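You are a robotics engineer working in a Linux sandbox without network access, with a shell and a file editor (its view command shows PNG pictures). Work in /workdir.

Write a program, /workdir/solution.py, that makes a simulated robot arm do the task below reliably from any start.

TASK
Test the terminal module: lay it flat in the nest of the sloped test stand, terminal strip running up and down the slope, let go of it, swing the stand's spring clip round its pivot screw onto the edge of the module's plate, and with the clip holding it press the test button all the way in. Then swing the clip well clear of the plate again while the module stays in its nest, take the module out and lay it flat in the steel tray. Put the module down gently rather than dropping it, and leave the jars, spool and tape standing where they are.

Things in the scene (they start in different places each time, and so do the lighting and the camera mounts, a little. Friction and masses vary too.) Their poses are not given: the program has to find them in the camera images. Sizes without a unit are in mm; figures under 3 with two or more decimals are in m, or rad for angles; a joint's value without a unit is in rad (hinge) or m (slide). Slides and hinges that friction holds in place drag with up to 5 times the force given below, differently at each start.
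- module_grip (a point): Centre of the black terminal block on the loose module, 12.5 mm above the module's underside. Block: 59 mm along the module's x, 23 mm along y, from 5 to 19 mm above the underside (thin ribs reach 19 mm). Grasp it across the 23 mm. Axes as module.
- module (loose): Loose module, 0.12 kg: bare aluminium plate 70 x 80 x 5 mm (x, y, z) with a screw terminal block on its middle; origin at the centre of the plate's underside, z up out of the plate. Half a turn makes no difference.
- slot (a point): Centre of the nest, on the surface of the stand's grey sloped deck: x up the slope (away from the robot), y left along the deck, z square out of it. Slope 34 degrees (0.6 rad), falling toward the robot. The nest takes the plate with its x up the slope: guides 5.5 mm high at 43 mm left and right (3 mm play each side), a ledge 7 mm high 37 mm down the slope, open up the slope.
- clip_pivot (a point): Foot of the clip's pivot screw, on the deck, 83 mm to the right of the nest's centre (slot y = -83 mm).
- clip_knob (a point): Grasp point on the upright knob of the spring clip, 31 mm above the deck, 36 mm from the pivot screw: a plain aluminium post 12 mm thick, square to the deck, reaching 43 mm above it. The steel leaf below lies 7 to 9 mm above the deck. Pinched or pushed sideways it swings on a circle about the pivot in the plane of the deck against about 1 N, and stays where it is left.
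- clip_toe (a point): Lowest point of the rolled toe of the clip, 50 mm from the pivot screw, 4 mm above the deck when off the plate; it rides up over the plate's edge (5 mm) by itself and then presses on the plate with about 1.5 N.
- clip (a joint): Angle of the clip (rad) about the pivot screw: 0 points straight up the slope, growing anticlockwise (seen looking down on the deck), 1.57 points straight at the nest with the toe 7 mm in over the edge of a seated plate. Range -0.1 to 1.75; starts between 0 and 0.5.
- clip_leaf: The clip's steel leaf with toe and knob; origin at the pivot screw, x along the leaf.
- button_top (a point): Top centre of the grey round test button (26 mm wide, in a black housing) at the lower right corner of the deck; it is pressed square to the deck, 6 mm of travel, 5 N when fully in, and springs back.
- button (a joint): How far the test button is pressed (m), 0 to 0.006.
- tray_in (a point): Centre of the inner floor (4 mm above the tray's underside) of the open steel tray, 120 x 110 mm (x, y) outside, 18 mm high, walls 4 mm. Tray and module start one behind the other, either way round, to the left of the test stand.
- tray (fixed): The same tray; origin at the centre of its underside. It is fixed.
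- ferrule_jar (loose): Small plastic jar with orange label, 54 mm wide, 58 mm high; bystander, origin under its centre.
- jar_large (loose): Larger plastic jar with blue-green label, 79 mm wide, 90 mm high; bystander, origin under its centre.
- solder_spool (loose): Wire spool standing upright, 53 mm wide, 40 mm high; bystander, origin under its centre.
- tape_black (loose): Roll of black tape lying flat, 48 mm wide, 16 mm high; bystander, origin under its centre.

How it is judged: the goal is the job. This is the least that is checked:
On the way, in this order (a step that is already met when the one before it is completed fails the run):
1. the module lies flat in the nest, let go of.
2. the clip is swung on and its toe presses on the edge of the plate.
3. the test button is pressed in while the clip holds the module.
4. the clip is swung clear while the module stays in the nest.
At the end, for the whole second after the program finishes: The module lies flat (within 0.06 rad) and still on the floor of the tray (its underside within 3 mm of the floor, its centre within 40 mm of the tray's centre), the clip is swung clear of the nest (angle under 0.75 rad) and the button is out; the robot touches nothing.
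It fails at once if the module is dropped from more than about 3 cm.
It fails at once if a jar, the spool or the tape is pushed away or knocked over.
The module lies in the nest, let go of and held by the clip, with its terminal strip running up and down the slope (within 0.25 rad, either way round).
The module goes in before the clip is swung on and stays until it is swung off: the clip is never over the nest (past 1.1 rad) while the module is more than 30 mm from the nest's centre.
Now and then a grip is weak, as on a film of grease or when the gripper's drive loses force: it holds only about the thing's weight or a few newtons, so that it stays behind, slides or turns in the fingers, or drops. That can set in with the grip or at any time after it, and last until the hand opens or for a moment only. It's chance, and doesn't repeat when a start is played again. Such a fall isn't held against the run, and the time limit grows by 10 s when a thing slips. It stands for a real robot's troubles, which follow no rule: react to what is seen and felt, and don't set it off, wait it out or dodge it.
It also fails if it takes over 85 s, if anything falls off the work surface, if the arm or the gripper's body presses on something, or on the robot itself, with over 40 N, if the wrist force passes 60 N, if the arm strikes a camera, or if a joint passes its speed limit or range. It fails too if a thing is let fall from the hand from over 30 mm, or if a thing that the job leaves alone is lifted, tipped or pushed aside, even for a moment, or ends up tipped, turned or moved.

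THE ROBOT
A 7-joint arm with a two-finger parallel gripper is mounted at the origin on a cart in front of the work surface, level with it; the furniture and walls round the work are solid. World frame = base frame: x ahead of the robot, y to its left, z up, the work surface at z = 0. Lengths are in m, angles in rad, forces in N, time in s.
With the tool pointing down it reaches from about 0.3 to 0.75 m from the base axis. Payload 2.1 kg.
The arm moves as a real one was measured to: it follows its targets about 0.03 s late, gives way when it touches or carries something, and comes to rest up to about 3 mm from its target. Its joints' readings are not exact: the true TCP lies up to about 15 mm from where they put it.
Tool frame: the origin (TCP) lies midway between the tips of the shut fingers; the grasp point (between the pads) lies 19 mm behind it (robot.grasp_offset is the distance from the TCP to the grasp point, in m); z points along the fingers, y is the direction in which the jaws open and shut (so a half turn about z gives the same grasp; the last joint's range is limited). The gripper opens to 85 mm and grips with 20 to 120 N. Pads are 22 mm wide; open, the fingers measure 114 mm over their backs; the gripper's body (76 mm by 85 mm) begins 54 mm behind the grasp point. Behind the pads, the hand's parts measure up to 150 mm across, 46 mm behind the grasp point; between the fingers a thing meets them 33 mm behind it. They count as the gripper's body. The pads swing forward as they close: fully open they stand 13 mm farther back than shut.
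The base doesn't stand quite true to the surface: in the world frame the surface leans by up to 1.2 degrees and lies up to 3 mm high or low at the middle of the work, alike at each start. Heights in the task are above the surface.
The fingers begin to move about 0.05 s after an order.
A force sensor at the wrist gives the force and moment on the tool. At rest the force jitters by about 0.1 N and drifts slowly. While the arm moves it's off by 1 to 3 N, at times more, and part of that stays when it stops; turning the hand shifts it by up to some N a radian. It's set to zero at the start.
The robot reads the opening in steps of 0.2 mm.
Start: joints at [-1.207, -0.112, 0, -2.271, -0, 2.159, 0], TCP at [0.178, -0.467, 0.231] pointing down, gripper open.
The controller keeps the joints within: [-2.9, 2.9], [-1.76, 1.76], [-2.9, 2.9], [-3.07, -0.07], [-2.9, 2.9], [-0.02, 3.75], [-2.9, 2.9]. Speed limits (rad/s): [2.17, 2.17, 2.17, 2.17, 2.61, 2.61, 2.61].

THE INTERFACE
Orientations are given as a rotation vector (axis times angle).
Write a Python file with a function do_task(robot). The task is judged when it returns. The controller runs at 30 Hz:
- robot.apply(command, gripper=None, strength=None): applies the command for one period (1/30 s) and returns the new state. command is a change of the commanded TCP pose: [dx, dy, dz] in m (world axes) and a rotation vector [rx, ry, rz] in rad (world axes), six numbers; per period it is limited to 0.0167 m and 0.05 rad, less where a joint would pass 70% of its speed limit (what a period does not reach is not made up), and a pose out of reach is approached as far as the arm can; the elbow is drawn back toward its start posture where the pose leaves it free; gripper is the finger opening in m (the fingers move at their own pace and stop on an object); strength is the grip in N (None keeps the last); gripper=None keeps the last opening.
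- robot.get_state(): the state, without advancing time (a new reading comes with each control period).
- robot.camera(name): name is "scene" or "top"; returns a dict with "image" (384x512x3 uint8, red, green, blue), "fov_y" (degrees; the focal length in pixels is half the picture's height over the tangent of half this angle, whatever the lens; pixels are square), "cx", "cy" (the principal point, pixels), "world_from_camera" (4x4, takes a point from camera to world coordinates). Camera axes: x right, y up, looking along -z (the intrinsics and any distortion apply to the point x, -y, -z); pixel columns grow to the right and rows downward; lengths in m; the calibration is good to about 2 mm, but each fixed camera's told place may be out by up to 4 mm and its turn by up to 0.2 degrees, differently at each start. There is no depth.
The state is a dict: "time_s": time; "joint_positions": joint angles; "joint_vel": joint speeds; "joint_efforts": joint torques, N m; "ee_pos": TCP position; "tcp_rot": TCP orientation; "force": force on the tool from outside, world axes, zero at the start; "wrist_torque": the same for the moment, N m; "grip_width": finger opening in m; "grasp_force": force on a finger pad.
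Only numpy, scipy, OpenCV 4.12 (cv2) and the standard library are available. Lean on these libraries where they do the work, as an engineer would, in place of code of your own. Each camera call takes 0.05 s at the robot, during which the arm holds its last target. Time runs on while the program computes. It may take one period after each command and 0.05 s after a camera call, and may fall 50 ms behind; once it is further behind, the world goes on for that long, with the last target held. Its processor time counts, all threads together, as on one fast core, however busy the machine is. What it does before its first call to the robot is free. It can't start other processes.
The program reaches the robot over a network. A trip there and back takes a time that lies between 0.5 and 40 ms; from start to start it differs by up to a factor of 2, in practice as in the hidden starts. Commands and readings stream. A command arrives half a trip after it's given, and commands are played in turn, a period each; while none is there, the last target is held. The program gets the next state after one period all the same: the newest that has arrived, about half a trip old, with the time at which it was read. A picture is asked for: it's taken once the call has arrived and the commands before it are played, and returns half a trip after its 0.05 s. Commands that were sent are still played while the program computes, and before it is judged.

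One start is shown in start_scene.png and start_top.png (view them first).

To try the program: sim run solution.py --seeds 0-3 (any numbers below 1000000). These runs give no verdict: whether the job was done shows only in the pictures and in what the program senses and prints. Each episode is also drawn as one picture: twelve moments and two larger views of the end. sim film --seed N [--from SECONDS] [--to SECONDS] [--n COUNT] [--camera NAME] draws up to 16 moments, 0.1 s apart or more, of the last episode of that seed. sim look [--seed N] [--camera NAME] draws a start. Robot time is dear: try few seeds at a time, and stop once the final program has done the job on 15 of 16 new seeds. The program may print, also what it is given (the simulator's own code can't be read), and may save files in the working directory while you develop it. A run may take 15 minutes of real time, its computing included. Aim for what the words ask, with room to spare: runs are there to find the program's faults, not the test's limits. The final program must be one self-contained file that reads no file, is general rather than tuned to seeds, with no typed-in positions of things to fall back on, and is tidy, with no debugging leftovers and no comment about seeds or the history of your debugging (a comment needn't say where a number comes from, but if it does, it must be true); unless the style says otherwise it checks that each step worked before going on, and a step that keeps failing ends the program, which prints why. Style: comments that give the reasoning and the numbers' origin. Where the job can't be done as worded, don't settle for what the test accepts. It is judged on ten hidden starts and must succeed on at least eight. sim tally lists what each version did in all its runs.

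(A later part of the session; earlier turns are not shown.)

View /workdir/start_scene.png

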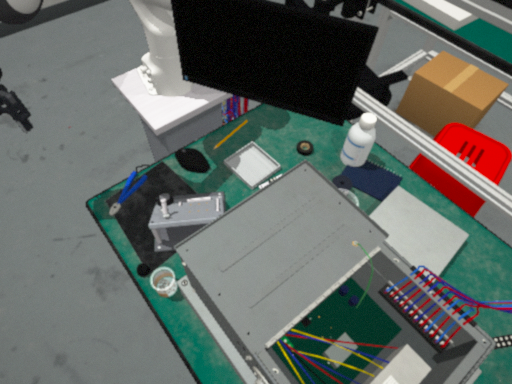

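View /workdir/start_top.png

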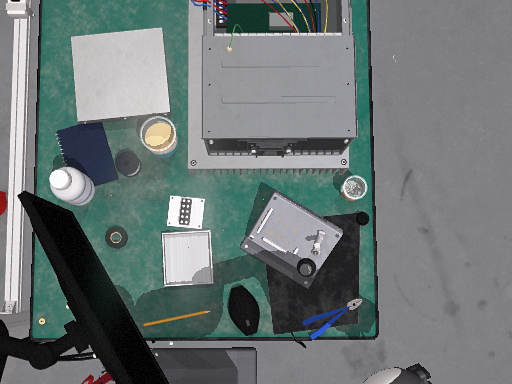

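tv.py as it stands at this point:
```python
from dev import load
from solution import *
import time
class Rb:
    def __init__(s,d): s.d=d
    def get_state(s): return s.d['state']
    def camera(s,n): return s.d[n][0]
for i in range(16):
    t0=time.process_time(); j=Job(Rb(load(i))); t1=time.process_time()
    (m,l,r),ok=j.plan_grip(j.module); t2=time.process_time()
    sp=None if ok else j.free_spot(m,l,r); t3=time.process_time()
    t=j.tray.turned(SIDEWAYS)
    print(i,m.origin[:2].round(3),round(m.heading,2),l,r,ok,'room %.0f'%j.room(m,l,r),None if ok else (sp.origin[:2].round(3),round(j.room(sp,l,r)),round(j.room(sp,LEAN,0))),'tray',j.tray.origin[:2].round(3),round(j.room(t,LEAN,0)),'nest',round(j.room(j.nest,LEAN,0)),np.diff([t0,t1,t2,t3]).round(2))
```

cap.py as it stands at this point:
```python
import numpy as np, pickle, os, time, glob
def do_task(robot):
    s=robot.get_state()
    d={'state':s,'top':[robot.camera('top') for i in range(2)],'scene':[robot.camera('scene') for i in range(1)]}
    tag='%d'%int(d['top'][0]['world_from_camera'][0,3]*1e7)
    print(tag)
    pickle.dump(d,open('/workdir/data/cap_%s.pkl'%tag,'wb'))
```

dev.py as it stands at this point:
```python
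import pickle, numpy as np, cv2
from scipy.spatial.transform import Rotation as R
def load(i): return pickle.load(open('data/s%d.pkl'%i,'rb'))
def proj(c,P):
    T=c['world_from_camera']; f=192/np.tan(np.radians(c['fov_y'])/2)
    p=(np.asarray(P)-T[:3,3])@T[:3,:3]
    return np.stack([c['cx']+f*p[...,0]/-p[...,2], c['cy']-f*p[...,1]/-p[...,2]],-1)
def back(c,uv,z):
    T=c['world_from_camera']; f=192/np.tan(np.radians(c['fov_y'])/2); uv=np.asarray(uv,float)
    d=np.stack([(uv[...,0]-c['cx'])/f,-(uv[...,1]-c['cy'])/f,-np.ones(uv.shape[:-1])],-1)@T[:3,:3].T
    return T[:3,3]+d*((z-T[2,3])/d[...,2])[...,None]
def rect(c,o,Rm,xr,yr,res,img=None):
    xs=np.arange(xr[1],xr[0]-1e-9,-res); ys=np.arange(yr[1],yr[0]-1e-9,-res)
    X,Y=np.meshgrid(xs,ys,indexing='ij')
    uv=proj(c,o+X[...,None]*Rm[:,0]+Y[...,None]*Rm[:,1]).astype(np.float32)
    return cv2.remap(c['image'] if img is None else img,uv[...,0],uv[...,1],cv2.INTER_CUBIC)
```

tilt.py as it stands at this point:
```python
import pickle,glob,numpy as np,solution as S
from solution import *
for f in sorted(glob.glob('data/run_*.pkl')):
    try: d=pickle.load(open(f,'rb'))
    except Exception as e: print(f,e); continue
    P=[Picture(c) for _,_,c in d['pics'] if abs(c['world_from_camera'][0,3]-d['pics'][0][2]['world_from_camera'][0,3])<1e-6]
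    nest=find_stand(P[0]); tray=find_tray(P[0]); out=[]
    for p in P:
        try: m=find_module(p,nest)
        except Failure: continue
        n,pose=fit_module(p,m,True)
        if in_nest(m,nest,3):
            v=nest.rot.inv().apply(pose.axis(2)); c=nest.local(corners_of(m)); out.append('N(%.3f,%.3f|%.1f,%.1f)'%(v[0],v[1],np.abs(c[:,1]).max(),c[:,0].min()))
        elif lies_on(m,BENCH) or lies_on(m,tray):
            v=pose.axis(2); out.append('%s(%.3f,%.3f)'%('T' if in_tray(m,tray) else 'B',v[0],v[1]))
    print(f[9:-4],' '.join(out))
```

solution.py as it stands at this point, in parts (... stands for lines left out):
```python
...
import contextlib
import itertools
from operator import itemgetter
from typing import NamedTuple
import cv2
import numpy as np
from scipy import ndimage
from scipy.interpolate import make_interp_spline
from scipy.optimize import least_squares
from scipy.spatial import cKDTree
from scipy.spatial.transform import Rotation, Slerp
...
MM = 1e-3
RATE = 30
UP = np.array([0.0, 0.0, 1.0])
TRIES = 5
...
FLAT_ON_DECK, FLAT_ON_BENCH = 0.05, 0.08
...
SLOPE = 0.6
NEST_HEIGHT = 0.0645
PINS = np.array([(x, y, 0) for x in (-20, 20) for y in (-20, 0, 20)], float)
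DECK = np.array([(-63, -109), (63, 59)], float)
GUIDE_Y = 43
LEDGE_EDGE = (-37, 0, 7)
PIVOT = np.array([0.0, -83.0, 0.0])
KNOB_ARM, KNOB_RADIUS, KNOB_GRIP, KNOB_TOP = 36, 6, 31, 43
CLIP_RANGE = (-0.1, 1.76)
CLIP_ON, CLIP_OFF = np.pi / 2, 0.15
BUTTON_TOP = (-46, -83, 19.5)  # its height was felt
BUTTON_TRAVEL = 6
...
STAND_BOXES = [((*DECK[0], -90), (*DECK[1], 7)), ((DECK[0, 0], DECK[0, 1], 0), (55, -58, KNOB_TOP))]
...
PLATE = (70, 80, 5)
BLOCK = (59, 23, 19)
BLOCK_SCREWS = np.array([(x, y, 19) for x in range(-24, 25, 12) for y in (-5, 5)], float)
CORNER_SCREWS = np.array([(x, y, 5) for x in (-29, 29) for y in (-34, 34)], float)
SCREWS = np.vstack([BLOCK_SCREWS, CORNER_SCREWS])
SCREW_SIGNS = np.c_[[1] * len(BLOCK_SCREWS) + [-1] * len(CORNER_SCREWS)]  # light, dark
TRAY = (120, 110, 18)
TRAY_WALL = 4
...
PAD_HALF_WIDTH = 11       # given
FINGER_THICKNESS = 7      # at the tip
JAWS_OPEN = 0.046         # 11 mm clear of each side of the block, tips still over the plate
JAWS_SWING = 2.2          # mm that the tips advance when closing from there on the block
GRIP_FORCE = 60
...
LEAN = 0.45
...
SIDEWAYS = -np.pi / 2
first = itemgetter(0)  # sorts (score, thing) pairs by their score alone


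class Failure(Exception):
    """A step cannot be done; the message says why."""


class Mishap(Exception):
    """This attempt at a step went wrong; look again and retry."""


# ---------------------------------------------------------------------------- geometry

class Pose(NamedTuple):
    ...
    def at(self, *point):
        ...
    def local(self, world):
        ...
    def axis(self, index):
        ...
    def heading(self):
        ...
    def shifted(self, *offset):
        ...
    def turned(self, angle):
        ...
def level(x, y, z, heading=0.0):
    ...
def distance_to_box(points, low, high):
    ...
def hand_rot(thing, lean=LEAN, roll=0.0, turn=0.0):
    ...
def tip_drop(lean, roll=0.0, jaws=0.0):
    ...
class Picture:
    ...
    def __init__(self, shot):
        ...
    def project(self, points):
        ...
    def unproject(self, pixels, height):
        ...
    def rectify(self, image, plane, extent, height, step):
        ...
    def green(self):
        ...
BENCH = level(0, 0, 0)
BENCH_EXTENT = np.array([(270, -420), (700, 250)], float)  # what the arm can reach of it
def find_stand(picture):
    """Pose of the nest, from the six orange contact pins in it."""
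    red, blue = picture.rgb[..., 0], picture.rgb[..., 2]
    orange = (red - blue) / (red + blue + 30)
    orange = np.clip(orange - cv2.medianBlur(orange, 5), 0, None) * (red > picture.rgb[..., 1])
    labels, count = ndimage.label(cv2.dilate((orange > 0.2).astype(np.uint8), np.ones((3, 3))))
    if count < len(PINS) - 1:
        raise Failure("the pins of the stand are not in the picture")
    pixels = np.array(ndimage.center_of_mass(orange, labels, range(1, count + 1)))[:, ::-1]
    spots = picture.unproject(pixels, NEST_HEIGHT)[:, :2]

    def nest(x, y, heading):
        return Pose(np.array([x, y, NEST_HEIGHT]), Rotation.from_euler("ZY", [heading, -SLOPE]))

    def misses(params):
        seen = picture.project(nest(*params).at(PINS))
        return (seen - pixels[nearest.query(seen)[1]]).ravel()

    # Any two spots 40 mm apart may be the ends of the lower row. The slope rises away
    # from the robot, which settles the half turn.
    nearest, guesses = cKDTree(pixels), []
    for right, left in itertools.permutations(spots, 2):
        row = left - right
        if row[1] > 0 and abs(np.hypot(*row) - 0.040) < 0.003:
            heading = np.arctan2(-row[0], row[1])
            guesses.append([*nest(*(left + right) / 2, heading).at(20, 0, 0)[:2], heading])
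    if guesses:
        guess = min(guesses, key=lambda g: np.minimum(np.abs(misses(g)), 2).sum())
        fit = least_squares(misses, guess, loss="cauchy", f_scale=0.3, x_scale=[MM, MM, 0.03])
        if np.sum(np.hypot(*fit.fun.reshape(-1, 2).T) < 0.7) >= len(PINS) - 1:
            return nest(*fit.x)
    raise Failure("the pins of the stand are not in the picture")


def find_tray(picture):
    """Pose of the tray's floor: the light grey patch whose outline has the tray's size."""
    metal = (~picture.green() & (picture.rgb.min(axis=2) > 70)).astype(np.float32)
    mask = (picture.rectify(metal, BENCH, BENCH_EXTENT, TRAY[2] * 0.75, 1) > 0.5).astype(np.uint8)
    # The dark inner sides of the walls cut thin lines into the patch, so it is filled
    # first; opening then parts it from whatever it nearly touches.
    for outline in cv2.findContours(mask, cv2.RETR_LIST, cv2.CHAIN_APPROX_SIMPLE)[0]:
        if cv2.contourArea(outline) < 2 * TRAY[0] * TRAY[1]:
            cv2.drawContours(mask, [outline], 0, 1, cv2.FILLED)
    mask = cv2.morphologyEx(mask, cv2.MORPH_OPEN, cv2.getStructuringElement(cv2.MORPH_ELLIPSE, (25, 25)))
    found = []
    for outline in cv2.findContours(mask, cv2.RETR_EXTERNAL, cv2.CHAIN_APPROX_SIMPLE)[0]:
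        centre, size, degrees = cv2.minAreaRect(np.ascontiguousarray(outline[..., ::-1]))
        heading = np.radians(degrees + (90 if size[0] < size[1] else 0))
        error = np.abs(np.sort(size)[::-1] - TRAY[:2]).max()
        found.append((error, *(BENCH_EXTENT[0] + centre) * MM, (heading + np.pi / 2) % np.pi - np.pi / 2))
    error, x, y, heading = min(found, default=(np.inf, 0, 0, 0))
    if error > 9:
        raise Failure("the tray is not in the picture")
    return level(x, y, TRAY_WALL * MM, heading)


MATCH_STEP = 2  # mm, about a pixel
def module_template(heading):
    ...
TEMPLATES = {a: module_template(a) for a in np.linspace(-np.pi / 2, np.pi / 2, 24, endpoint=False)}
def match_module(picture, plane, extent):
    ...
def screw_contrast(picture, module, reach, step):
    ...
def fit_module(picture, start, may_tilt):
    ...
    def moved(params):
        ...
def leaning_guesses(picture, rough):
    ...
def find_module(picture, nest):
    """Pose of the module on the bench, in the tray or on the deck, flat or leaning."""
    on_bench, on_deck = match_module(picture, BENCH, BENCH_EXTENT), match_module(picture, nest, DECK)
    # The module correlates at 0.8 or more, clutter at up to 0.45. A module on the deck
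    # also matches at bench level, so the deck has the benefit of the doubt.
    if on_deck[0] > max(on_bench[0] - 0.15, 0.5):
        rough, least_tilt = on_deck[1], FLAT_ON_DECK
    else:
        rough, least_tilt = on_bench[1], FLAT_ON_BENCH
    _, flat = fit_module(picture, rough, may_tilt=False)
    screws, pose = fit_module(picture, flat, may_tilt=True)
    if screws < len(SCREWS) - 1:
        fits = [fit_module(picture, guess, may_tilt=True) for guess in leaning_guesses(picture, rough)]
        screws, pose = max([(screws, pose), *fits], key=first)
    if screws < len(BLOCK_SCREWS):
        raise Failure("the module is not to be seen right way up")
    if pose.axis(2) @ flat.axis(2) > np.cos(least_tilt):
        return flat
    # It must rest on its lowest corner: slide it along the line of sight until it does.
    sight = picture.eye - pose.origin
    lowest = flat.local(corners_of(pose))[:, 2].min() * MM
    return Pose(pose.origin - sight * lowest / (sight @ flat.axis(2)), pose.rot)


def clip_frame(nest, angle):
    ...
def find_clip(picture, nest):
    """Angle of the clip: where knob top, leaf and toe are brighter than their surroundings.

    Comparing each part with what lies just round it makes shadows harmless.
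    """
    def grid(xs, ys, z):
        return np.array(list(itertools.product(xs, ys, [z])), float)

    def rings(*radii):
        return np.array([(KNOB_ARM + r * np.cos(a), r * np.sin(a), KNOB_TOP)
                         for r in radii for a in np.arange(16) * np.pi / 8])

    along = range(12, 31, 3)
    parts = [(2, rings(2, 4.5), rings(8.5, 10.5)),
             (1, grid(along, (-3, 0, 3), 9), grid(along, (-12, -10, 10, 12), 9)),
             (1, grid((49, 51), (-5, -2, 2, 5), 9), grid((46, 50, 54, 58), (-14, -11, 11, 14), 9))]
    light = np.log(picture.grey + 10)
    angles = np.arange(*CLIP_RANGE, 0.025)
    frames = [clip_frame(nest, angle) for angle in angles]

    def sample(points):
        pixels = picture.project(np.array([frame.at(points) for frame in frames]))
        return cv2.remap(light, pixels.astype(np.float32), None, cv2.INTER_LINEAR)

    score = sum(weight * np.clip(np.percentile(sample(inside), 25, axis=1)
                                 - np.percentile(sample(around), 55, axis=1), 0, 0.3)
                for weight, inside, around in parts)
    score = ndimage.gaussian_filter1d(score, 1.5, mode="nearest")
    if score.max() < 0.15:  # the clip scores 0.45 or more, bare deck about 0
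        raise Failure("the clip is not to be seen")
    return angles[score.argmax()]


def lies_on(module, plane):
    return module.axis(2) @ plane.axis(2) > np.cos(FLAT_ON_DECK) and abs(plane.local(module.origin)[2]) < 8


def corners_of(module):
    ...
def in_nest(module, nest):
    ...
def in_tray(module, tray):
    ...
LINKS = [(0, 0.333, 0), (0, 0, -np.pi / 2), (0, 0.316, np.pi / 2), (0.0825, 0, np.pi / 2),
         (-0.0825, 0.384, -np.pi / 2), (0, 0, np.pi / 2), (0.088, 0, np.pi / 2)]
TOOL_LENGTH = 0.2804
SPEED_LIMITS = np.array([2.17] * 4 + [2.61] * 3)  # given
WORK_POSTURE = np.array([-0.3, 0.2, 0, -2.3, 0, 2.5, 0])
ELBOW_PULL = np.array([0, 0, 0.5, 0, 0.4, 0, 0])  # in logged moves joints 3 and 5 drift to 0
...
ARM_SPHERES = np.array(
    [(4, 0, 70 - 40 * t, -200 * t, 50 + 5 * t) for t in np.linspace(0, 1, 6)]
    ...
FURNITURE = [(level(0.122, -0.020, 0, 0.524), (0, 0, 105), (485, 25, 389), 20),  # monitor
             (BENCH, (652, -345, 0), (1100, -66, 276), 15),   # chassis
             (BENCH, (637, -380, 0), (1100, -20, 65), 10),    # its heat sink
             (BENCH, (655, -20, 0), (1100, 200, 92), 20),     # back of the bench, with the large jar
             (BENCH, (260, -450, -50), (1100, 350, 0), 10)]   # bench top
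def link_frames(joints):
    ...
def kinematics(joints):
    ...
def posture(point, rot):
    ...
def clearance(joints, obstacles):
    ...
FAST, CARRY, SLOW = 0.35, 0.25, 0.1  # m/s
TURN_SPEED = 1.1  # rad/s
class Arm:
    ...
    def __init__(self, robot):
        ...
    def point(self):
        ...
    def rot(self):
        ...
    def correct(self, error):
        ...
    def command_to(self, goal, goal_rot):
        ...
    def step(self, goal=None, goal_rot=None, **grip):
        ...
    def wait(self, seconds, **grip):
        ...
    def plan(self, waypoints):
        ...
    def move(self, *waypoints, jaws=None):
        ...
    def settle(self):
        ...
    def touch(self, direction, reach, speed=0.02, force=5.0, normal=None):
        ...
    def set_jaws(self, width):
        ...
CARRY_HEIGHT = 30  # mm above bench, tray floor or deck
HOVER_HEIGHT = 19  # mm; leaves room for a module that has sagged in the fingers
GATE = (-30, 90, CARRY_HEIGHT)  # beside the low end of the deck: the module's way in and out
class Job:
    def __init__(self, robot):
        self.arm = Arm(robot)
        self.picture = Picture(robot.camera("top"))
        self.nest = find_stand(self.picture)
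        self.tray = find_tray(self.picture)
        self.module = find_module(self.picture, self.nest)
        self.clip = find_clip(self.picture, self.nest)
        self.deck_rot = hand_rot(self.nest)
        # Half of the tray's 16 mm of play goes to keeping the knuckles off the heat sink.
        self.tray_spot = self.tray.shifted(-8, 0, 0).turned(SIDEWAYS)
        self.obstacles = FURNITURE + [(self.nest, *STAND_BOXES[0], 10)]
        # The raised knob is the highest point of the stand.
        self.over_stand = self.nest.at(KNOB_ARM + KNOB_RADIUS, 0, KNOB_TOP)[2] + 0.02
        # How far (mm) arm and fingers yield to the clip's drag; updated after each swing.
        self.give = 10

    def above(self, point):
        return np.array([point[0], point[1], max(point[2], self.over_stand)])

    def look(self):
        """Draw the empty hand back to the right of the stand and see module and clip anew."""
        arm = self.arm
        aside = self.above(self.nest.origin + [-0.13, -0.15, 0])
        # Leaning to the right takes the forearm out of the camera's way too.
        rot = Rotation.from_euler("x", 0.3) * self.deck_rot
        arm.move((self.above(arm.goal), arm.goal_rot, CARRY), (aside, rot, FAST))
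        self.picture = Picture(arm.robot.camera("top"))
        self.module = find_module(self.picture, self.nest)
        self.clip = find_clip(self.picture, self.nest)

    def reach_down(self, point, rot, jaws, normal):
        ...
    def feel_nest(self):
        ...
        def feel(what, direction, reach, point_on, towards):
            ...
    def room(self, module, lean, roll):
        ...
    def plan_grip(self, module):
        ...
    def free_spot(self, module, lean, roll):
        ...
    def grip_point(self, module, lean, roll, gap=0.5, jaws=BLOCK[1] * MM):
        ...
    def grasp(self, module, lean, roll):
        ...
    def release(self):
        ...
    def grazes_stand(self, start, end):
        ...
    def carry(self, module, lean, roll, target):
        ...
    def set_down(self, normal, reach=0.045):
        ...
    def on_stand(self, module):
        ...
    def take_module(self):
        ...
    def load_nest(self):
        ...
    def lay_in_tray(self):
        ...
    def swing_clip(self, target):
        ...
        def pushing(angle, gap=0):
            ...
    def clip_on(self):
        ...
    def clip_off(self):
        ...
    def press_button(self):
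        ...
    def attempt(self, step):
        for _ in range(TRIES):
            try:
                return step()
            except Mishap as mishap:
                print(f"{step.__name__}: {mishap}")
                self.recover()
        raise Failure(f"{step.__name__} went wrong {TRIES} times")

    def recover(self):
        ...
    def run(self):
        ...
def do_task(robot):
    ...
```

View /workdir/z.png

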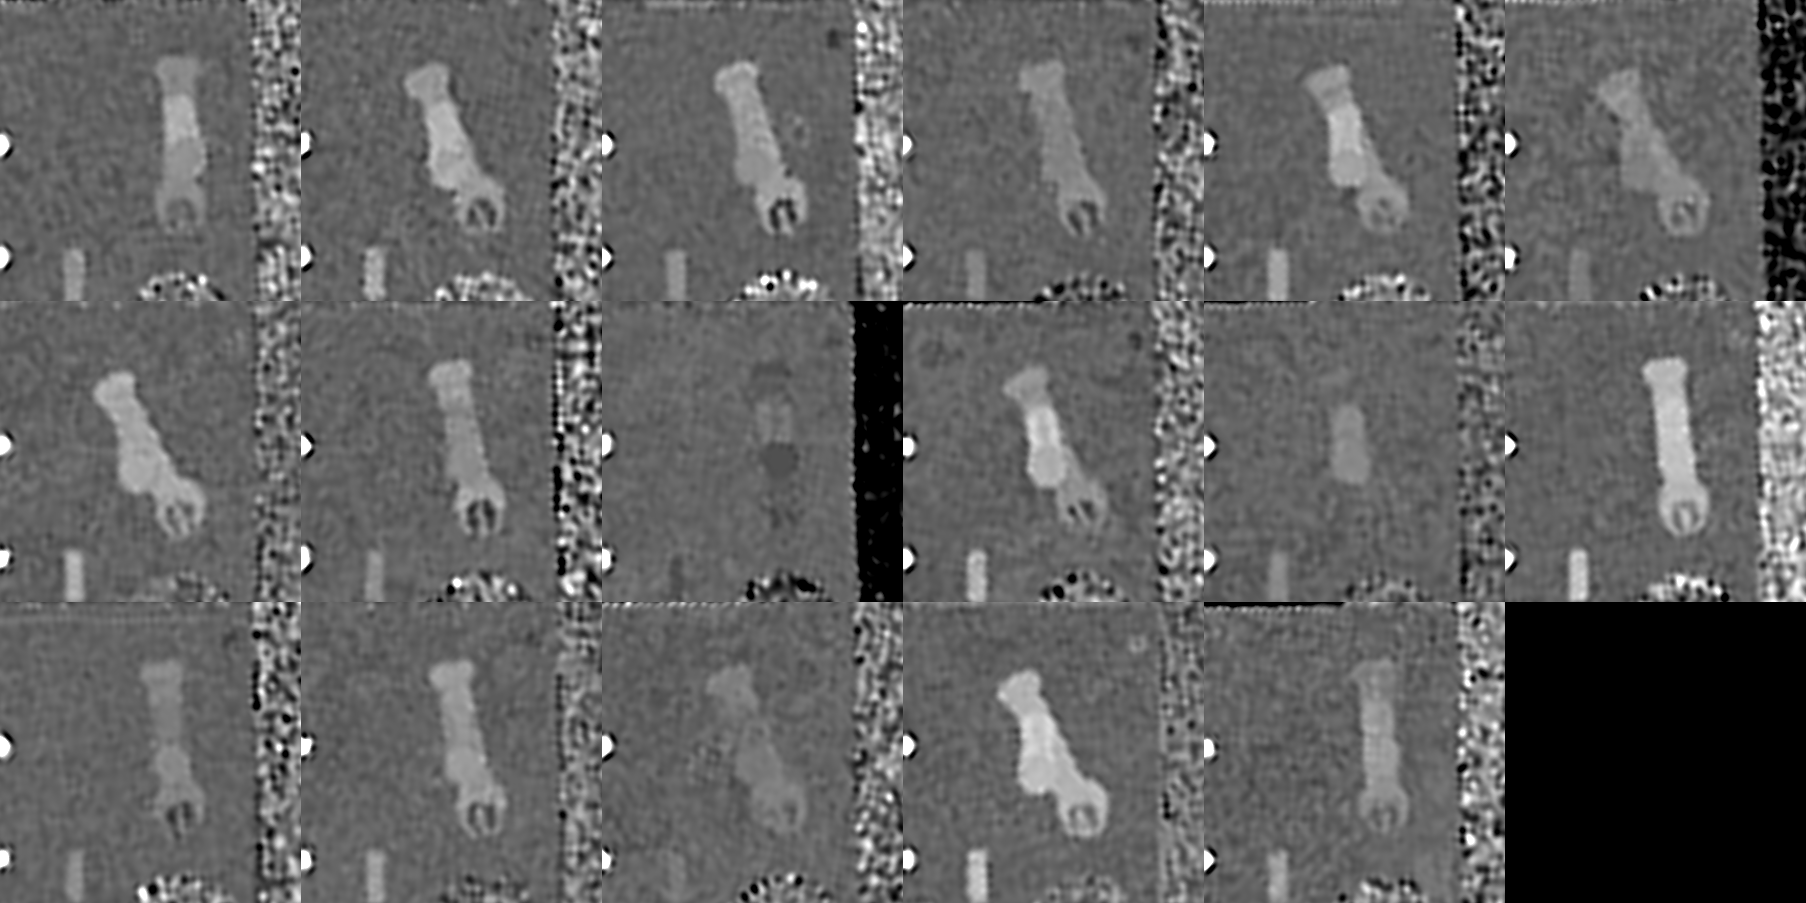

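```bash
cd /workdir && sim run cap.py --seeds 200-223 > cap.log; python3 - <<'E'
import re,shutil
t=open('cap.log').read()
for k,(s,tag) in enumerate(re.findall(r'seed (\d+): ran.*?printed:\s+(\d+)',t,re.S)):
    shutil.copy('data/cap_%s.pkl'%tag,'data/s%d.pkl'%(17+k))
print(k)
E
cat > c3.py <<'E'
from dev import *
from solution import *
ims=[]
for i in range(16,41):
    d=load(i); p=Picture(d['top'][0]); im=cv2.resize(d['top'][0]['image'][150:330,150:390],None,fx=1.5,fy=1.5,interpolation=cv2.INTER_CUBIC)
    msg=''
    def dot(P,c):
        for u in p.project(P).reshape(-1,2): cv2.circle(im,tuple(int(v) for v in (u-[150,150]+.5)*1.5),1,c,-1)
    try:
        n=find_stand(p); dot(n.at(PINS),(0,0,255))
        for f,g in ((lambda:find_clip(p,n),lambda a:dot(clip_frame(n,a).at(36,0,43),(255,0,0))),(lambda:find_module(p,n),lambda m:dot(corners_of(m),(255,0,255))),(lambda:find_tray(p),lambda t:dot(t.at([(x,y,14) for x in(-60,60) for y in(-55,55)]),(255,0,0)))):
            try: g(f())
            except Failure as e: msg+=str(e)
    except Failure as e: msg+=str(e)
    cv2.putText(im,'%d %s'%(i,msg),(3,15),0,.5,(255,255,0),1); ims.append(im)
    if msg: print(i,msg)
cv2.imwrite('z.png',np.vstack([np.hstack(ims[k:k+5]) for k in range(0,25,5)])[...,::-1])
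E
python3 c3.py
```

View /workdir/z.png

```text
23
16 the clip is not to be seen
```

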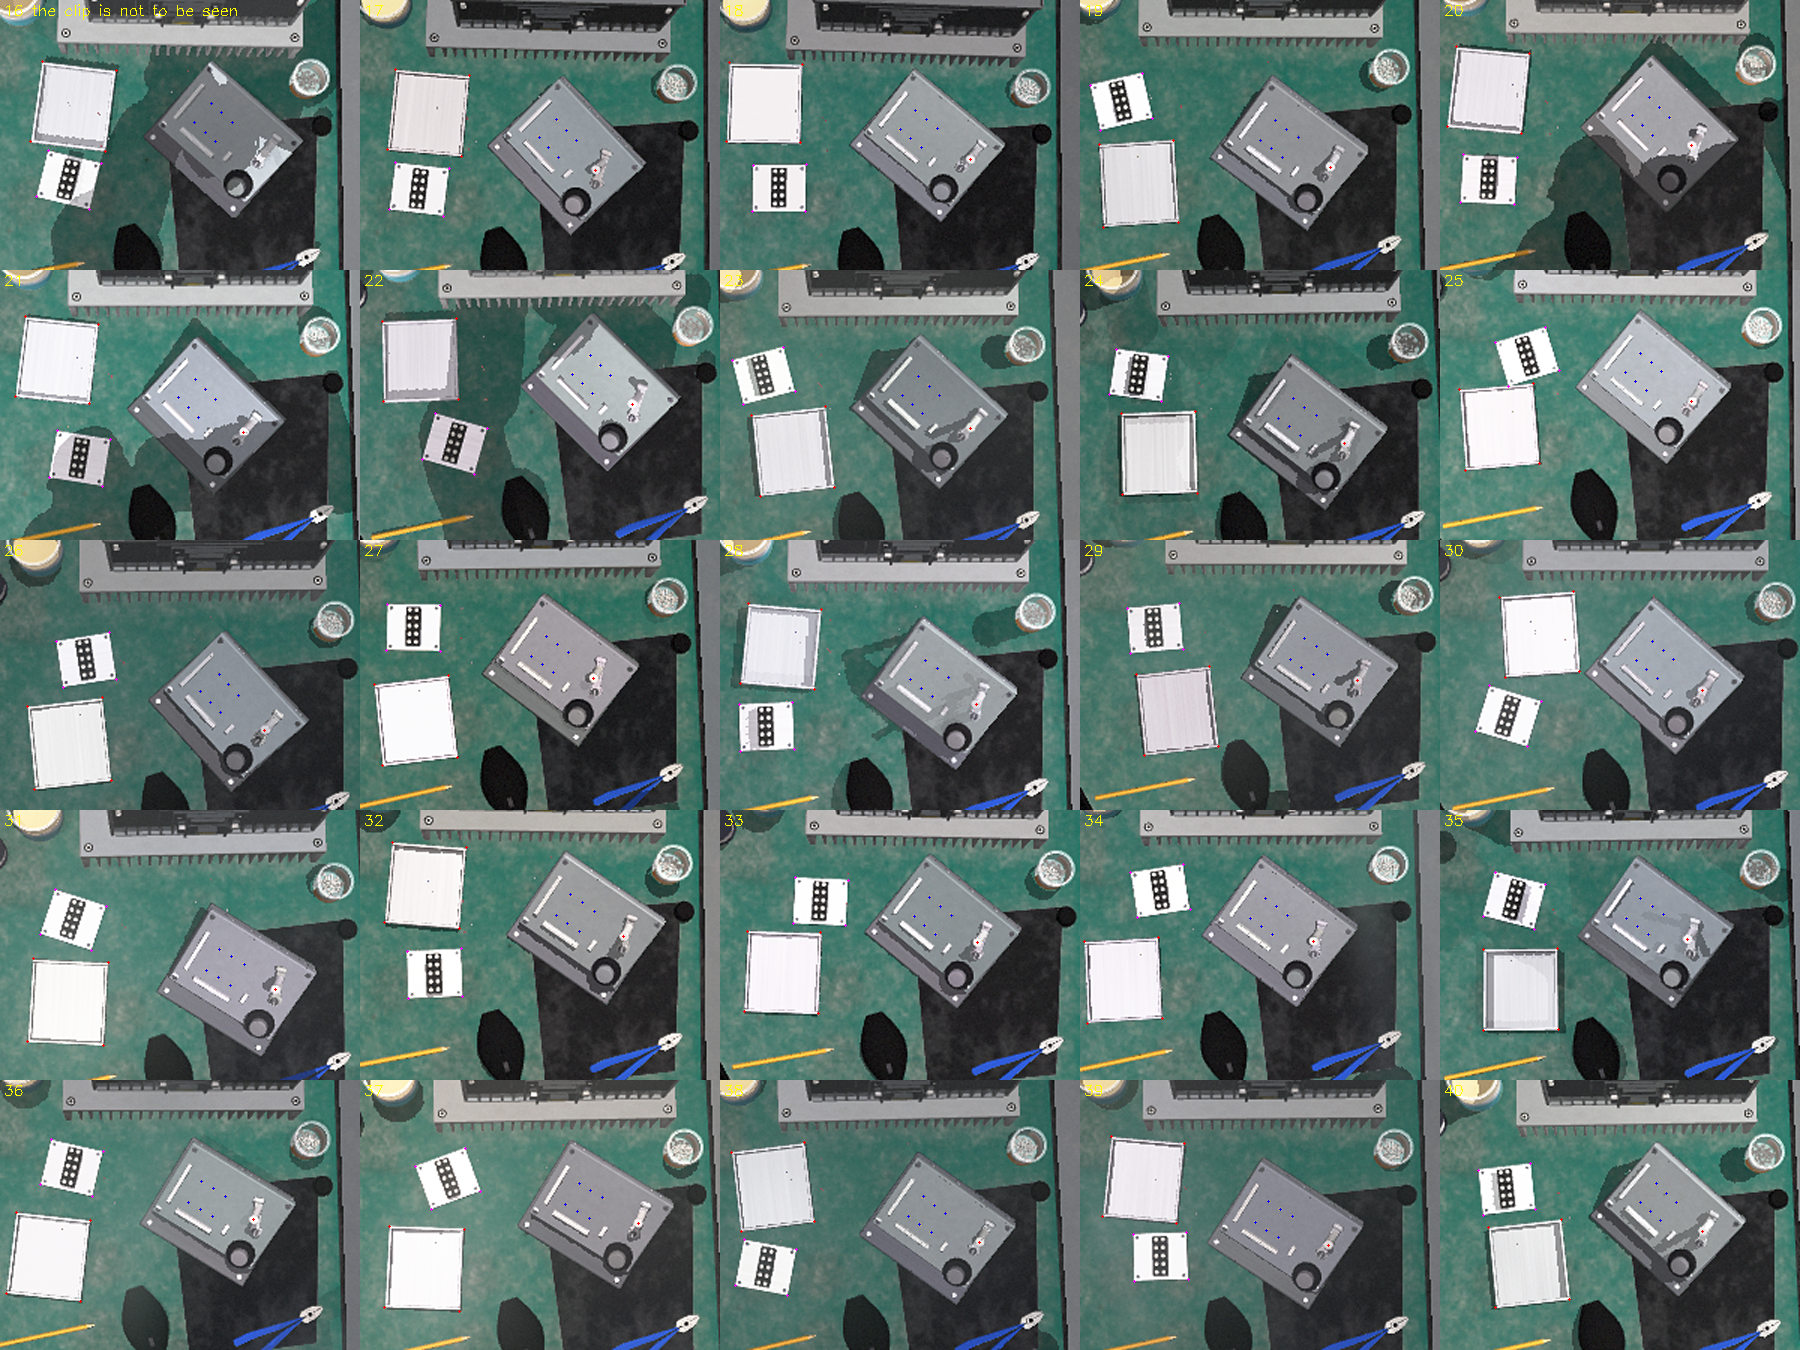

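```bash
cd /workdir && cp solution.py solution_v1.py && python3 - <<'E'
s=open('solution.py').read()
def rep(a,b,n=1):
    global s
    assert s.count(a)==n,a
    s=s.replace(a,b)
rep('''class Mishap(Exception):''','''class Unseen(Failure):
    """A thing was not found in a picture."""


class Mishap(Exception):''')
rep('raise Failure("the pins of','raise Unseen("the pins of',2)
rep('raise Failure("the tray is not','raise Unseen("the tray is not')
rep('raise Failure("the module is not to be seen','raise Unseen("the module is not to be seen')
rep('raise Failure("the clip is not to be seen','raise Unseen("the clip is not to be seen')
rep('''    """Angle of the clip: where knob top, leaf and toe are brighter than their surroundings.

    Comparing each part with what lies just round it makes shadows harmless.
    """''','''    """Angle of the clip: where knob top, leaf and toe stand out from their surroundings.

    They are brighter than the deck, unless the edge of a shadow runs between the two, and
    mostly of another tint, which shadows leave alone. Either cue is enough.
    """''')
rep('''    light = np.log(picture.grey + 10)
    angles = np.arange(*CLIP_RANGE, 0.025)
    frames = [clip_frame(nest, angle) for angle in angles]

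    def sample(points):
        pixels = picture.project(np.array([frame.at(points) for frame in frames]))
        return cv2.remap(light, pixels.astype(np.float32), None, cv2.INTER_LINEAR)

    score = sum(weight * np.clip(np.percentile(sample(inside), 25, axis=1)
                                 - np.percentile(sample(around), 55, axis=1), 0, 0.3)
                for weight, inside, around in parts)
''','''    angles = np.arange(*CLIP_RANGE, 0.025)
    frames = [clip_frame(nest, angle) for angle in angles]
    logs = np.log(picture.rgb + 5)

    def sample(points):
        """Brightness and tint of points of the clip at each angle."""
        pixels = picture.project(np.array([frame.at(points) for frame in frames]))
        colours = cv2.remap(logs, pixels.astype(np.float32), None, cv2.INTER_LINEAR)
        light = colours.mean(axis=2, keepdims=True)
        return light[..., 0], colours - light

    deck_tint = np.median(sample(parts[2][2])[1], axis=(0, 1))

    def cues(points, percentile):
        # Tints differ about a fifth as much as brightnesses do.
        light, tint = sample(points)
        return np.percentile([light, 5 * np.linalg.norm(tint - deck_tint, axis=2)], percentile, axis=2)

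    score = sum(weight * np.clip(cues(inside, 25) - cues(around, 55), 0, 0.3).sum(axis=0)
                for weight, inside, around in parts)
''')
open('solution.py','w').write(s)
t=s.replace("    return angles[score.argmax()]","    global SC; SC=(angles,score)\n    return angles[score.argmax()]")
open('sol_t.py','w').write(t)
t=open('solution_v1.py').read().replace("    return angles[score.argmax()]","    global SC; SC=(angles,score)\n    return angles[score.argmax()]")
open('sol_o.py','w').write(t)
E
cat > c4.py <<'E'
import pickle,glob,time,numpy as np,cv2,sol_t as S,sol_o as O
from dev import load
cases=[]
for i in range(41):
    c=load(i)['top'][0]; cases.append(('s%d'%i,c,S.find_stand(S.Picture(c))))
for f in sorted(glob.glob('data/run_*.pkl')):
    d=pickle.load(open(f,'rb')); n=S.find_stand(S.Picture(d['pics'][0][2]))
    for k,(_,_,c) in enumerate(d['pics'][1:6]): cases.append((f[9:-4]+':%d'%(k+1),c,n))
def run(M,c,n):
    try: a=M.find_clip(M.Picture(c),n)
    except M.Failure: return None,0,0
    A,s=M.SC; return a,s.max(),s[abs(A-a)>.35].max()
truth={}
for name,c,n in cases:
    t0=time.process_time(); r=run(S,c,n); t=time.process_time()-t0; o=run(O,c,n); truth[name]=r[0]
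    print(name,'new %.2f %.2f %.2f'%r,'| old',np.round([v or 0 for v in o],2),'%.3f'%t)
rng=np.random.default_rng(0); res={S:[],O:[]}
for name,c,n in cases:
    for k in range(8):
        m=cv2.GaussianBlur(rng.normal(size=(384,512)),(0,0),rng.choice([3,6,12]))>0
        f=np.where(m,rng.uniform(.5,.75),1)[...,None]
        c2=dict(c,image=np.clip(c['image']*f+rng.normal(size=(384,512,3))*1.0*m[...,None],0,255).astype(np.uint8))
        for M in res:
            a,s,s2=run(M,c2,n); res[M].append((np.nan if a is None else a-truth[name],s,s2))
for M,r in res.items():
    r=np.array(r); e=abs(r[:,0]); print(M.__name__,'unseen',np.isnan(e).mean(),'>.12',(e>.12).mean(),'>.25',(e>.25).mean())
    print(' wrong:',r[e>.12].round(2).tolist()[:25]); print(' right score pct',np.percentile(r[e<=.12,1],[1,5,20,50]).round(2))
E
python3 c4.py
```

```text
s0 new 0.02 1.24 0.09 | old [0.02 0.9  0.01] 0.040
s1 new 0.37 1.42 0.08 | old [0.37 0.92 0.01] 0.044
s2 new 0.32 0.78 0.04 | old [0.32 0.45 0.01] 0.043
s3 new 0.27 1.04 0.01 | old [0.27 0.81 0.01] 0.043
s4 new 0.40 1.06 0.19 | old [0.4  0.63 0.  ] 0.044
s5 new 0.50 1.29 0.14 | old [0.47 0.95 0.07] 0.044
s6 new 0.50 1.45 0.07 | old [0.47 0.93 0.01] 0.039
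s7 new 0.20 1.14 0.02 | old [0.2  0.77 0.01] 0.043
s8 new 0.07 1.24 0.08 | old [0.07 1.02 0.06] 0.045
s9 new 0.42 1.45 0.03 | old [0.4  0.89 0.01] 0.041
s10 new 0.37 1.12 0.19 | old [0.37 0.88 0.16] 0.043
s11 new 0.15 1.85 0.11 | old [0.15 0.96 0.01] 0.041
s12 new 0.12 1.34 0.24 | old [0.1  0.9  0.16] 0.040
s13 new 0.20 1.37 0.15 | old [0.2  0.93 0.04] 0.043
s14 new 0.35 1.00 0.02 | old [0.35 0.8  0.02] 0.042
s15 new 0.47 1.82 0.41 | old [0.45 1.07 0.07] 0.044
s16 new 0.07 0.64 0.13 | old [0 0 0] 0.047
s17 new 0.45 1.44 0.27 | old [0.42 0.85 0.1 ] 0.042
s18 new -0.00 1.24 0.07 | old [-0.03  0.79  0.05] 0.044
s19 new 0.15 1.14 0.01 | old [0.15 1.01 0.  ] 0.045
s20 new 0.42 1.27 0.23 | old [0.4  1.07 0.12] 0.045
s21 new 0.07 1.95 0.30 | old [0.07 1.11 0.01] 0.042
s22 new 0.40 1.11 0.23 | old [0.4  0.79 0.06] 0.042
s23 new 0.02 1.81 0.12 | old [0.02 1.12 0.04] 0.042
s24 new 0.25 1.46 0.07 | old [0.25 1.16 0.  ] 0.043
s25 new 0.10 1.04 0.08 | old [0.12 0.53 0.01] 0.043
s26 new 0.15 1.56 0.18 | old [0.15 0.86 0.04] 0.043
s27 new 0.42 1.31 0.20 | old [0.42 1.02 0.05] 0.043
s28 new 0.32 1.20 0.02 | old [0.3  0.82 0.01] 0.046
s29 new 0.25 1.34 0.01 | old [0.25 0.83 0.01] 0.044
s30 new 0.17 1.63 0.04 | old [0.17 0.91 0.01] 0.043
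s31 new 0.32 1.37 0.00 | old [0.32 0.89 0.  ] 0.043
s32 new 0.32 1.26 0.01 | old [0.32 0.95 0.  ] 0.041
s33 new 0.27 1.70 0.45 | old [0.3  1.15 0.23] 0.047
s34 new 0.35 1.21 0.08 | old [0.35 0.87 0.03] 0.044
s35 new 0.47 1.76 0.28 | old [0.45 1.13 0.08] 0.041
s36 new 0.40 1.50 0.04 | old [0.42 1.06 0.01] 0.044
s37 new 0.15 1.47 0.01 | old [0.15 1.13 0.01] 0.043
s38 new 0.10 1.35 0.00 | old [0.1  0.81 0.  ] 0.042
s39 new 0.05 1.78 0.06 | old [0.05 0.94 0.01] 0.042
s40 new 0.25 1.13 0.45 | old [0.25 0.93 0.4 ] 0.041
3489778:1 new 0.40 1.57 0.05 | old [0.4  0.93 0.01] 0.042
3489778:2 new 0.42 1.55 0.04 | old [0.4  0.93 0.  ] 0.045
3489778:3 new 0.40 1.07 0.01 | old [0.4  0.93 0.01] 0.039
3489778:4 new 1.30 1.34 0.23 | old [1.3  0.87 0.22] 0.042
3489778:5 new 1.30 1.31 0.23 | old [1.3  0.87 0.22] 0.042
3516239:1 new 0.07 1.28 0.07 | old [0.07 1.07 0.04] 0.041
3516239:2 new 0.07 1.19 0.04 | old [0.07 1.07 0.04] 0.043
3516239:3 new 0.07 1.19 0.05 | old [0.07 1.08 0.03] 0.042
3525984:1 new 0.47 1.16 0.11 | old [0.47 0.81 0.05] 0.040
3525984:2 new 0.47 1.01 0.07 | old [0.47 0.84 0.06] 0.042
3525984:3 new 0.50 1.28 0.16 | old [0.47 0.91 0.05] 0.043
3525984:4 new 0.50 1.25 0.10 | old [0.47 0.9  0.03] 0.039
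3525984:5 new 0.50 1.20 0.12 | old [0.47 0.81 0.04] 0.042
3612687:1 new 0.50 1.49 0.09 | old [0.47 0.93 0.01] 0.046
3612687:2 new 0.47 1.13 0.02 | old [0.47 0.92 0.01] 0.043
3612687:3 new 0.50 1.49 0.09 | old [0.47 0.93 0.01] 0.042
3612687:4 new 0.50 1.48 0.08 | old [0.47 0.93 0.01] 0.041
3750369:1 new 0.02 1.15 0.02 | old [0.02 0.98 0.01] 0.040
3750369:2 new 1.55 1.03 0.15 | old [1.52 0.76 0.  ] 0.042
3750369:3 new -0.00 1.26 0.04 | old [-0.    0.94  0.01] 0.042
3750369:4 new -0.00 1.31 0.12 | old [-0.    0.93  0.01] 0.039
3766239:1 new 0.20 1.17 0.04 | old [0.2  1.1  0.04] 0.040
3766239:2 new 1.57 0.90 0.23 | old [1.57 0.6  0.22] 0.041
3766239:3 new -0.00 1.26 0.08 | old [-0.    1.04  0.06] 0.030
3766239:4 new -0.00 1.37 0.14 | old [-0.    1.04  0.06] 0.027
sol_t unseen 0.0 >.12 0.011363636363636364 >.25 0.011363636363636364
 wrong: [[0.45, 0.76, 0.43], [0.55, 0.58, 0.33], [0.4, 0.53, 0.36], [1.55, 0.26, 0.26], [0.85, 0.68, 0.66], [1.25, 0.89, 0.59]]
 right score pct [0.48 0.68 0.93 1.16]
sol_o unseen 0.011363636363636364 >.12 0.041666666666666664 >.25 0.03598484848484849
 wrong: [[-0.42, 0.41, 0.36], [-0.35, 0.44, 0.32], [0.8, 0.6, 0.55], [0.45, 0.74, 0.27], [0.4, 0.33, 0.29], [1.1, 0.3, 0.28], [0.4, 0.3, 0.28], [0.27, 0.27, 0.03], [1.12, 0.72, 0.62], [1.1, 0.54, 0.25], [0.55, 0.6, 0.5], [-0.17, 0.59, 0.22], [-0.15, 0.39, 0.11], [0.55, 0.58, 0.27], [1.45, 0.42, 0.34], [0.42, 0.52, 0.29], [1.52, 0.25, 0.03], [0.15, 0.22, 0.16], [0.87, 0.67, 0.52], [1.7, 0.86, 0.71], [1.22, 0.88, 0.57], [1.2, 0.43, 0.38]]
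 right score pct [0.34 0.49 0.69 0.86]
```

```bash
cd /workdir && python3 - <<'E'
s=open('solution.py').read()
def rep(a,b,n=1):
    global s
    assert s.count(a)==n,a
    s=s.replace(a,b)
rep('''    if score.max() < 0.15:  # the clip scores 0.45 or more, bare deck about 0
        raise Unseen("the clip is not to be seen")
    return angles[score.argmax()]
''','''    best = angles[score.argmax()]
    # In sample pictures the clip leads every rival angle by 0.5 or more.
    if score.max() - score[np.abs(angles - best) > 0.35].max() < 0.25:
        raise Unseen("the clip is not to be seen")
    return best
''')
rep('''        self.nest = find_stand(self.picture)
        self.tray = find_tray(self.picture)
        self.module = find_module(self.picture, self.nest)
        self.clip = find_clip(self.picture, self.nest)
''','''        self.nest = self.see(find_stand)
        self.tray = self.see(find_tray)
        self.module = self.see(find_module, self.nest)
        self.clip = None  # it starts clear of the nest (given), and each look() measures it
        self.mishaps = 0
''')
rep('''    def look(self):
''','''    def see(self, find, *known):
        """Find a thing in the last picture, or else in new ones with the arm's shadow moved."""
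        for step in ([0, -0.04, 0.04], [-0.04, 0.04, 0]):
            with contextlib.suppress(Unseen):
                return find(self.picture, *known)
            self.arm.move((self.arm.goal + step, self.arm.goal_rot, CARRY))
            self.picture = Picture(self.arm.robot.camera("top"))
        return find(self.picture, *known)

    def look(self):
''')
rep('''        aside = self.above(self.nest.origin + [-0.13, -0.15, 0])
''','''        # It parks differently after a mishap, in case its shadow misled the last look.
        aside = self.above(self.nest.origin + [-0.13, -0.15 - 0.03 * (self.mishaps % 2), 0])
''')
rep('''        self.module = find_module(self.picture, self.nest)
        self.clip = find_clip(self.picture, self.nest)
''','''        self.module = self.see(find_module, self.nest)
        self.clip = self.see(find_clip, self.nest)
''')
rep('''                print(f"{step.__name__}: {mishap}")
''','''                print(f"{step.__name__}: {mishap}")
                self.mishaps += 1
''')
open('solution.py','w').write(s)
E
sed -i 's/range(16)/range(41)/' tv.py; python3 tv.py
cat > c5.py <<'E'
import pickle,glob,time,numpy as np,cv2
from solution import *
from dev import load
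rng=np.random.default_rng(1); R={'stand':[],'tray':[],'module':[],'nested':[]}
def shade(c):
    m=cv2.GaussianBlur(rng.normal(size=(384,512)),(0,0),rng.choice([6,12,30]))>0
    f=np.where(m,rng.uniform(.5,.75),1)[...,None]
    return Picture(dict(c,image=np.clip(c['image']*f+rng.normal(size=(384,512,3))*1.0*m[...,None],0,255).astype(np.uint8)))
def cmp(key,f,t,name):
    try:
        r=f(); a=(r.rot*t.rot.inv()).magnitude(); R[key].append((np.linalg.norm(r.origin-t.origin)*1e3,min(a,abs(np.pi-a)),name))
    except Failure: R[key].append((np.nan,np.nan,name))
for i in range(41):
    c=load(i)['top'][0]; p=Picture(c); n=find_stand(p); t=find_tray(p); m=find_module(p,n)
    for k in range(6):
        q=shade(c); cmp('stand',lambda:find_stand(q),n,i); cmp('tray',lambda:find_tray(q),t,i); cmp('module',lambda:find_module(q,n),m,i)
for f in sorted(glob.glob('data/run_*.pkl')):
    d=pickle.load(open(f,'rb')); n=find_stand(Picture(d['pics'][0][2]))
    for k,(_,_,c) in enumerate(d['pics'][1:6]):
        m=find_module(Picture(c),n)
        if in_nest(m,n) or in_tray(m,find_tray(Picture(d['pics'][0][2]))):
            for k in range(10):
                q=shade(c); cmp('nested',lambda:find_module(q,n),m,int(f[9:-4]))
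for k,r in R.items():
    r=np.array(r); print(k,len(r),'unseen %.3f'%np.isnan(r[:,0]).mean(),r[np.isnan(r[:,0]),2],'mm',np.nanpercentile(r[:,0],[50,95,99,100]).round(1),'rad',np.nanpercentile(r[:,1],[50,95,99,100]).round(3),(r[:,1]>.045).sum())
E
python3 c5.py
```

```text
0 [0.559 0.011] 0.16 0 0 False room 8 (array([0.558, 0.02 ]), 2, -1) tray [0.443 0.01 ] 47 nest 36 [0.26 0.08 0.83]
1 [ 0.553 -0.039] -0.06 0 0 False room 14 (array([ 0.548, -0.038]), 5, 5) tray [ 0.426 -0.014] 47 nest 36 [0.16 0.04 0.09]
2 [ 0.554 -0.004] -0.31 0 0 False room 17 (array([ 0.548, -0.01 ]), 7, 5) tray [0.438 0.   ] 47 nest 36 [0.15 0.04 0.15]
3 [ 0.56  -0.042] -0.24 0 0 False room 15 (array([ 0.548, -0.042]), 5, 5) tray [ 0.422 -0.023] 47 nest 36 [0.15 0.04 0.2 ]
4 [ 0.558 -0.012] -0.24 0 0 False room 17 (array([ 0.548, -0.012]), 6, 5) tray [ 0.432 -0.022] 47 nest 36 [0.17 0.04 0.16]
5 [ 0.421 -0.022] -0.32 0.45 0 True room 43 None tray [0.546 0.015] 10 nest 36 [0.15 0.01 0.  ]
6 [ 0.445 -0.009] -0.12 0.45 0 True room 26 None tray [ 0.559 -0.039] -7 nest 36 [0.15 0.02 0.  ]
7 [ 0.563 -0.016] 0.23 0 0 False room 6 (array([ 0.548, -0.016]), 5, 5) tray [0.429 0.008] 47 nest 36 [0.16 0.04 0.22]
8 [ 0.441 -0.022] -0.09 0.45 0 True room 21 None tray [ 0.546 -0.017] 9 nest 36 [0.15 0.02 0.  ]
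9 [0.444 0.011] 0.29 0.45 0.08 False room 2 (array([0.442, 0.012]), 40, 43) tray [ 0.552 -0.018] 5 nest 36 [0.15 0.18 0.03]
10 [0.554 0.014] 0.24 0 0 False room 4 (array([0.554, 0.014]), 4, 0) tray [ 0.434 -0.034] 47 nest 36 [0.14 0.04 0.04]
11 [0.418 0.009] -0.26 0.45 0 True room 23 None tray [ 0.559 -0.008] -4 nest 36 [0.15 0.01 0.  ]
12 [0.563 0.009] -0.27 0 0 False room 11 (array([0.548, 0.008]), 6, 5) tray [ 0.429 -0.028] 43 nest 36 [0.14 0.06 0.34]
13 [0.565 0.014] -0.35 0 0 False room 8 (array([0.548, 0.014]), 2, 6) tray [0.424 0.012] 47 nest 36 [0.18 0.07 0.35]
14 [ 0.434 -0.008] 0.16 0.45 0 True room 8 None tray [ 0.553 -0.006] 4 nest 36 [0.15 0.01 0.  ]
15 [ 0.433 -0.034] -0.11 0.45 0 True room 29 None tray [0.553 0.017] 4 nest 36 [0.19 0.02 0.  ]
16 [ 0.442 -0.039] -0.22 0.45 0 True room 21 None tray [ 0.549 -0.044] 8 nest 36 [0.21 0.02 0.  ]
17 [ 0.432 -0.016] -0.09 0.45 0 True room 32 None tray [ 0.544 -0.026] 11 nest 36 [0.22 0.02 0.  ]
18 [ 0.437 -0.012] 0.03 0.45 0 True room 23 None tray [0.564 0.014] -7 nest 36 [0.22 0.02 0.  ]
19 [0.552 0.009] 0.24 0 0 False room 7 (array([0.552, 0.008]), 7, 1) tray [ 0.43 -0.02] 47 nest 36 [0.22 0.07 0.06]
20 [0.426 0.011] -0.04 0.45 0 True room 8 None tray [0.558 0.013] -2 nest 36 [0.23 0.02 0.  ]
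21 [ 0.424 -0.035] -0.16 0.45 0 True room 37 None tray [ 0.568 -0.002] -10 nest 36 [0.22 0.02 0.  ]
22 [ 0.429 -0.037] -0.29 0.45 0 True room 35 None tray [0.552 0.013] 3 nest 36 [0.21 0.02 0.  ]
23 [0.556 0.005] 0.25 0 0 False room 11 (array([0.556, 0.02 ]), 1, 1) tray [ 0.441 -0.041] 47 nest 36 [0.2  0.07 0.36]
24 [0.555 0.013] -0.15 0 0 False room 5 (array([0.556, 0.02 ]), 1, 1) tray [ 0.437 -0.019] 47 nest 36 [0.15 0.04 0.12]
25 [ 0.55  -0.036] 0.31 0 0 False room 8 (array([ 0.556, -0.062]), -2, -3) tray [0.443 0.002] 47 nest 36 [0.15 0.04 0.45]
26 [ 0.544 -0.028] 0.14 0 0 False room 17 (array([ 0.544, -0.028]), 9, 9) tray [ 0.421 -0.004] 47 nest 36 [0.15 0.04 0.04]
27 [ 0.56  -0.015] -0.02 0 0 False room 9 (array([ 0.548, -0.016]), 5, 5) tray [ 0.419 -0.019] 47 nest 36 [0.15 0.04 0.21]
28 [0.427 0.013] 0.04 0.45 0 True room 1 None tray [ 0.546 -0.009] 10 nest 36 [0.16 0.01 0.  ]
29 [ 0.552 -0.001] 0.09 0 0 False room 13 (array([0.552, 0.   ]), 7, 1) tray [ 0.426 -0.037] 47 nest 36 [0.15 0.04 0.03]
30 [0.429 0.006] -0.29 0.45 0 True room 31 None tray [ 0.549 -0.04 ] 3 nest 36 [0.14 0.01 0.  ]
31 [ 0.553 -0.006] -0.34 0 0 False room 17 (array([ 0.548, -0.006]), 8, 5) tray [0.431 0.002] 47 nest 36 [0.13 0.04 0.06]
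32 [ 0.433 -0.038] 0.06 0.45 0 True room 34 None tray [ 0.562 -0.023] -6 nest 36 [0.15 0.01 0.  ]
33 [ 0.546 -0.035] -0.02 0 0 False room 20 (array([ 0.546, -0.034]), 7, 7) tray [0.436 0.017] 47 nest 36 [0.15 0.05 0.04]
34 [ 0.565 -0.039] 0.15 -0.1 0 False room 13 (array([ 0.548, -0.038]), 5, 5) tray [0.431 0.015] 47 nest 36 [0.16 0.07 0.35]
35 [ 0.558 -0.019] -0.27 0 0 False room 18 (array([ 0.548, -0.02 ]), 5, 5) tray [ 0.422 -0.03 ] 47 nest 36 [0.18 0.05 0.24]
36 [ 0.558 -0.027] -0.23 0 0 False room 16 (array([ 0.548, -0.028]), 5, 5) tray [0.424 0.006] 47 nest 36 [0.18 0.06 0.25]
37 [ 0.563 -0.035] 0.33 -0.1 0 False room 12 (array([ 0.548, -0.036]), 5, 5) tray [0.428 0.   ] 47 nest 36 [0.2  0.11 0.39]
38 [0.426 0.011] -0.21 0.45 0 True room 22 None tray [ 0.545 -0.003] 6 nest 36 [0.2  0.03 0.  ]
39 [ 0.442 -0.042] 0.03 0.45 0 True room 19 None tray [ 0.555 -0.018] 1 nest 36 [0.21 0.03 0.  ]
40 [0.553 0.007] 0.1 0 0 False room 9 (array([0.548, 0.006]), 7, 5) tray [ 0.439 -0.028] 47 nest 36 [0.23 0.08 0.16]
stand 246 unseen 0.000 [] mm [0. 0. 0. 0.] rad [0.    0.001 0.001 0.001] 0
tray 246 unseen 0.004 [25.] mm [0.2 0.7 1.  1.4] rad [0.001 0.009 0.015 0.019] 0
module 246 unseen 0.041 [11. 11. 15. 17. 23. 28. 31. 36. 36. 37.] mm [0.  0.1 0.1 0.8] rad [0.    0.003 0.005 0.01 ] 0
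nested 170 unseen 0.000 [] mm [ 0.   0.1 11.8 12. ] rad [0.001 0.003 0.005 0.013] 0
```

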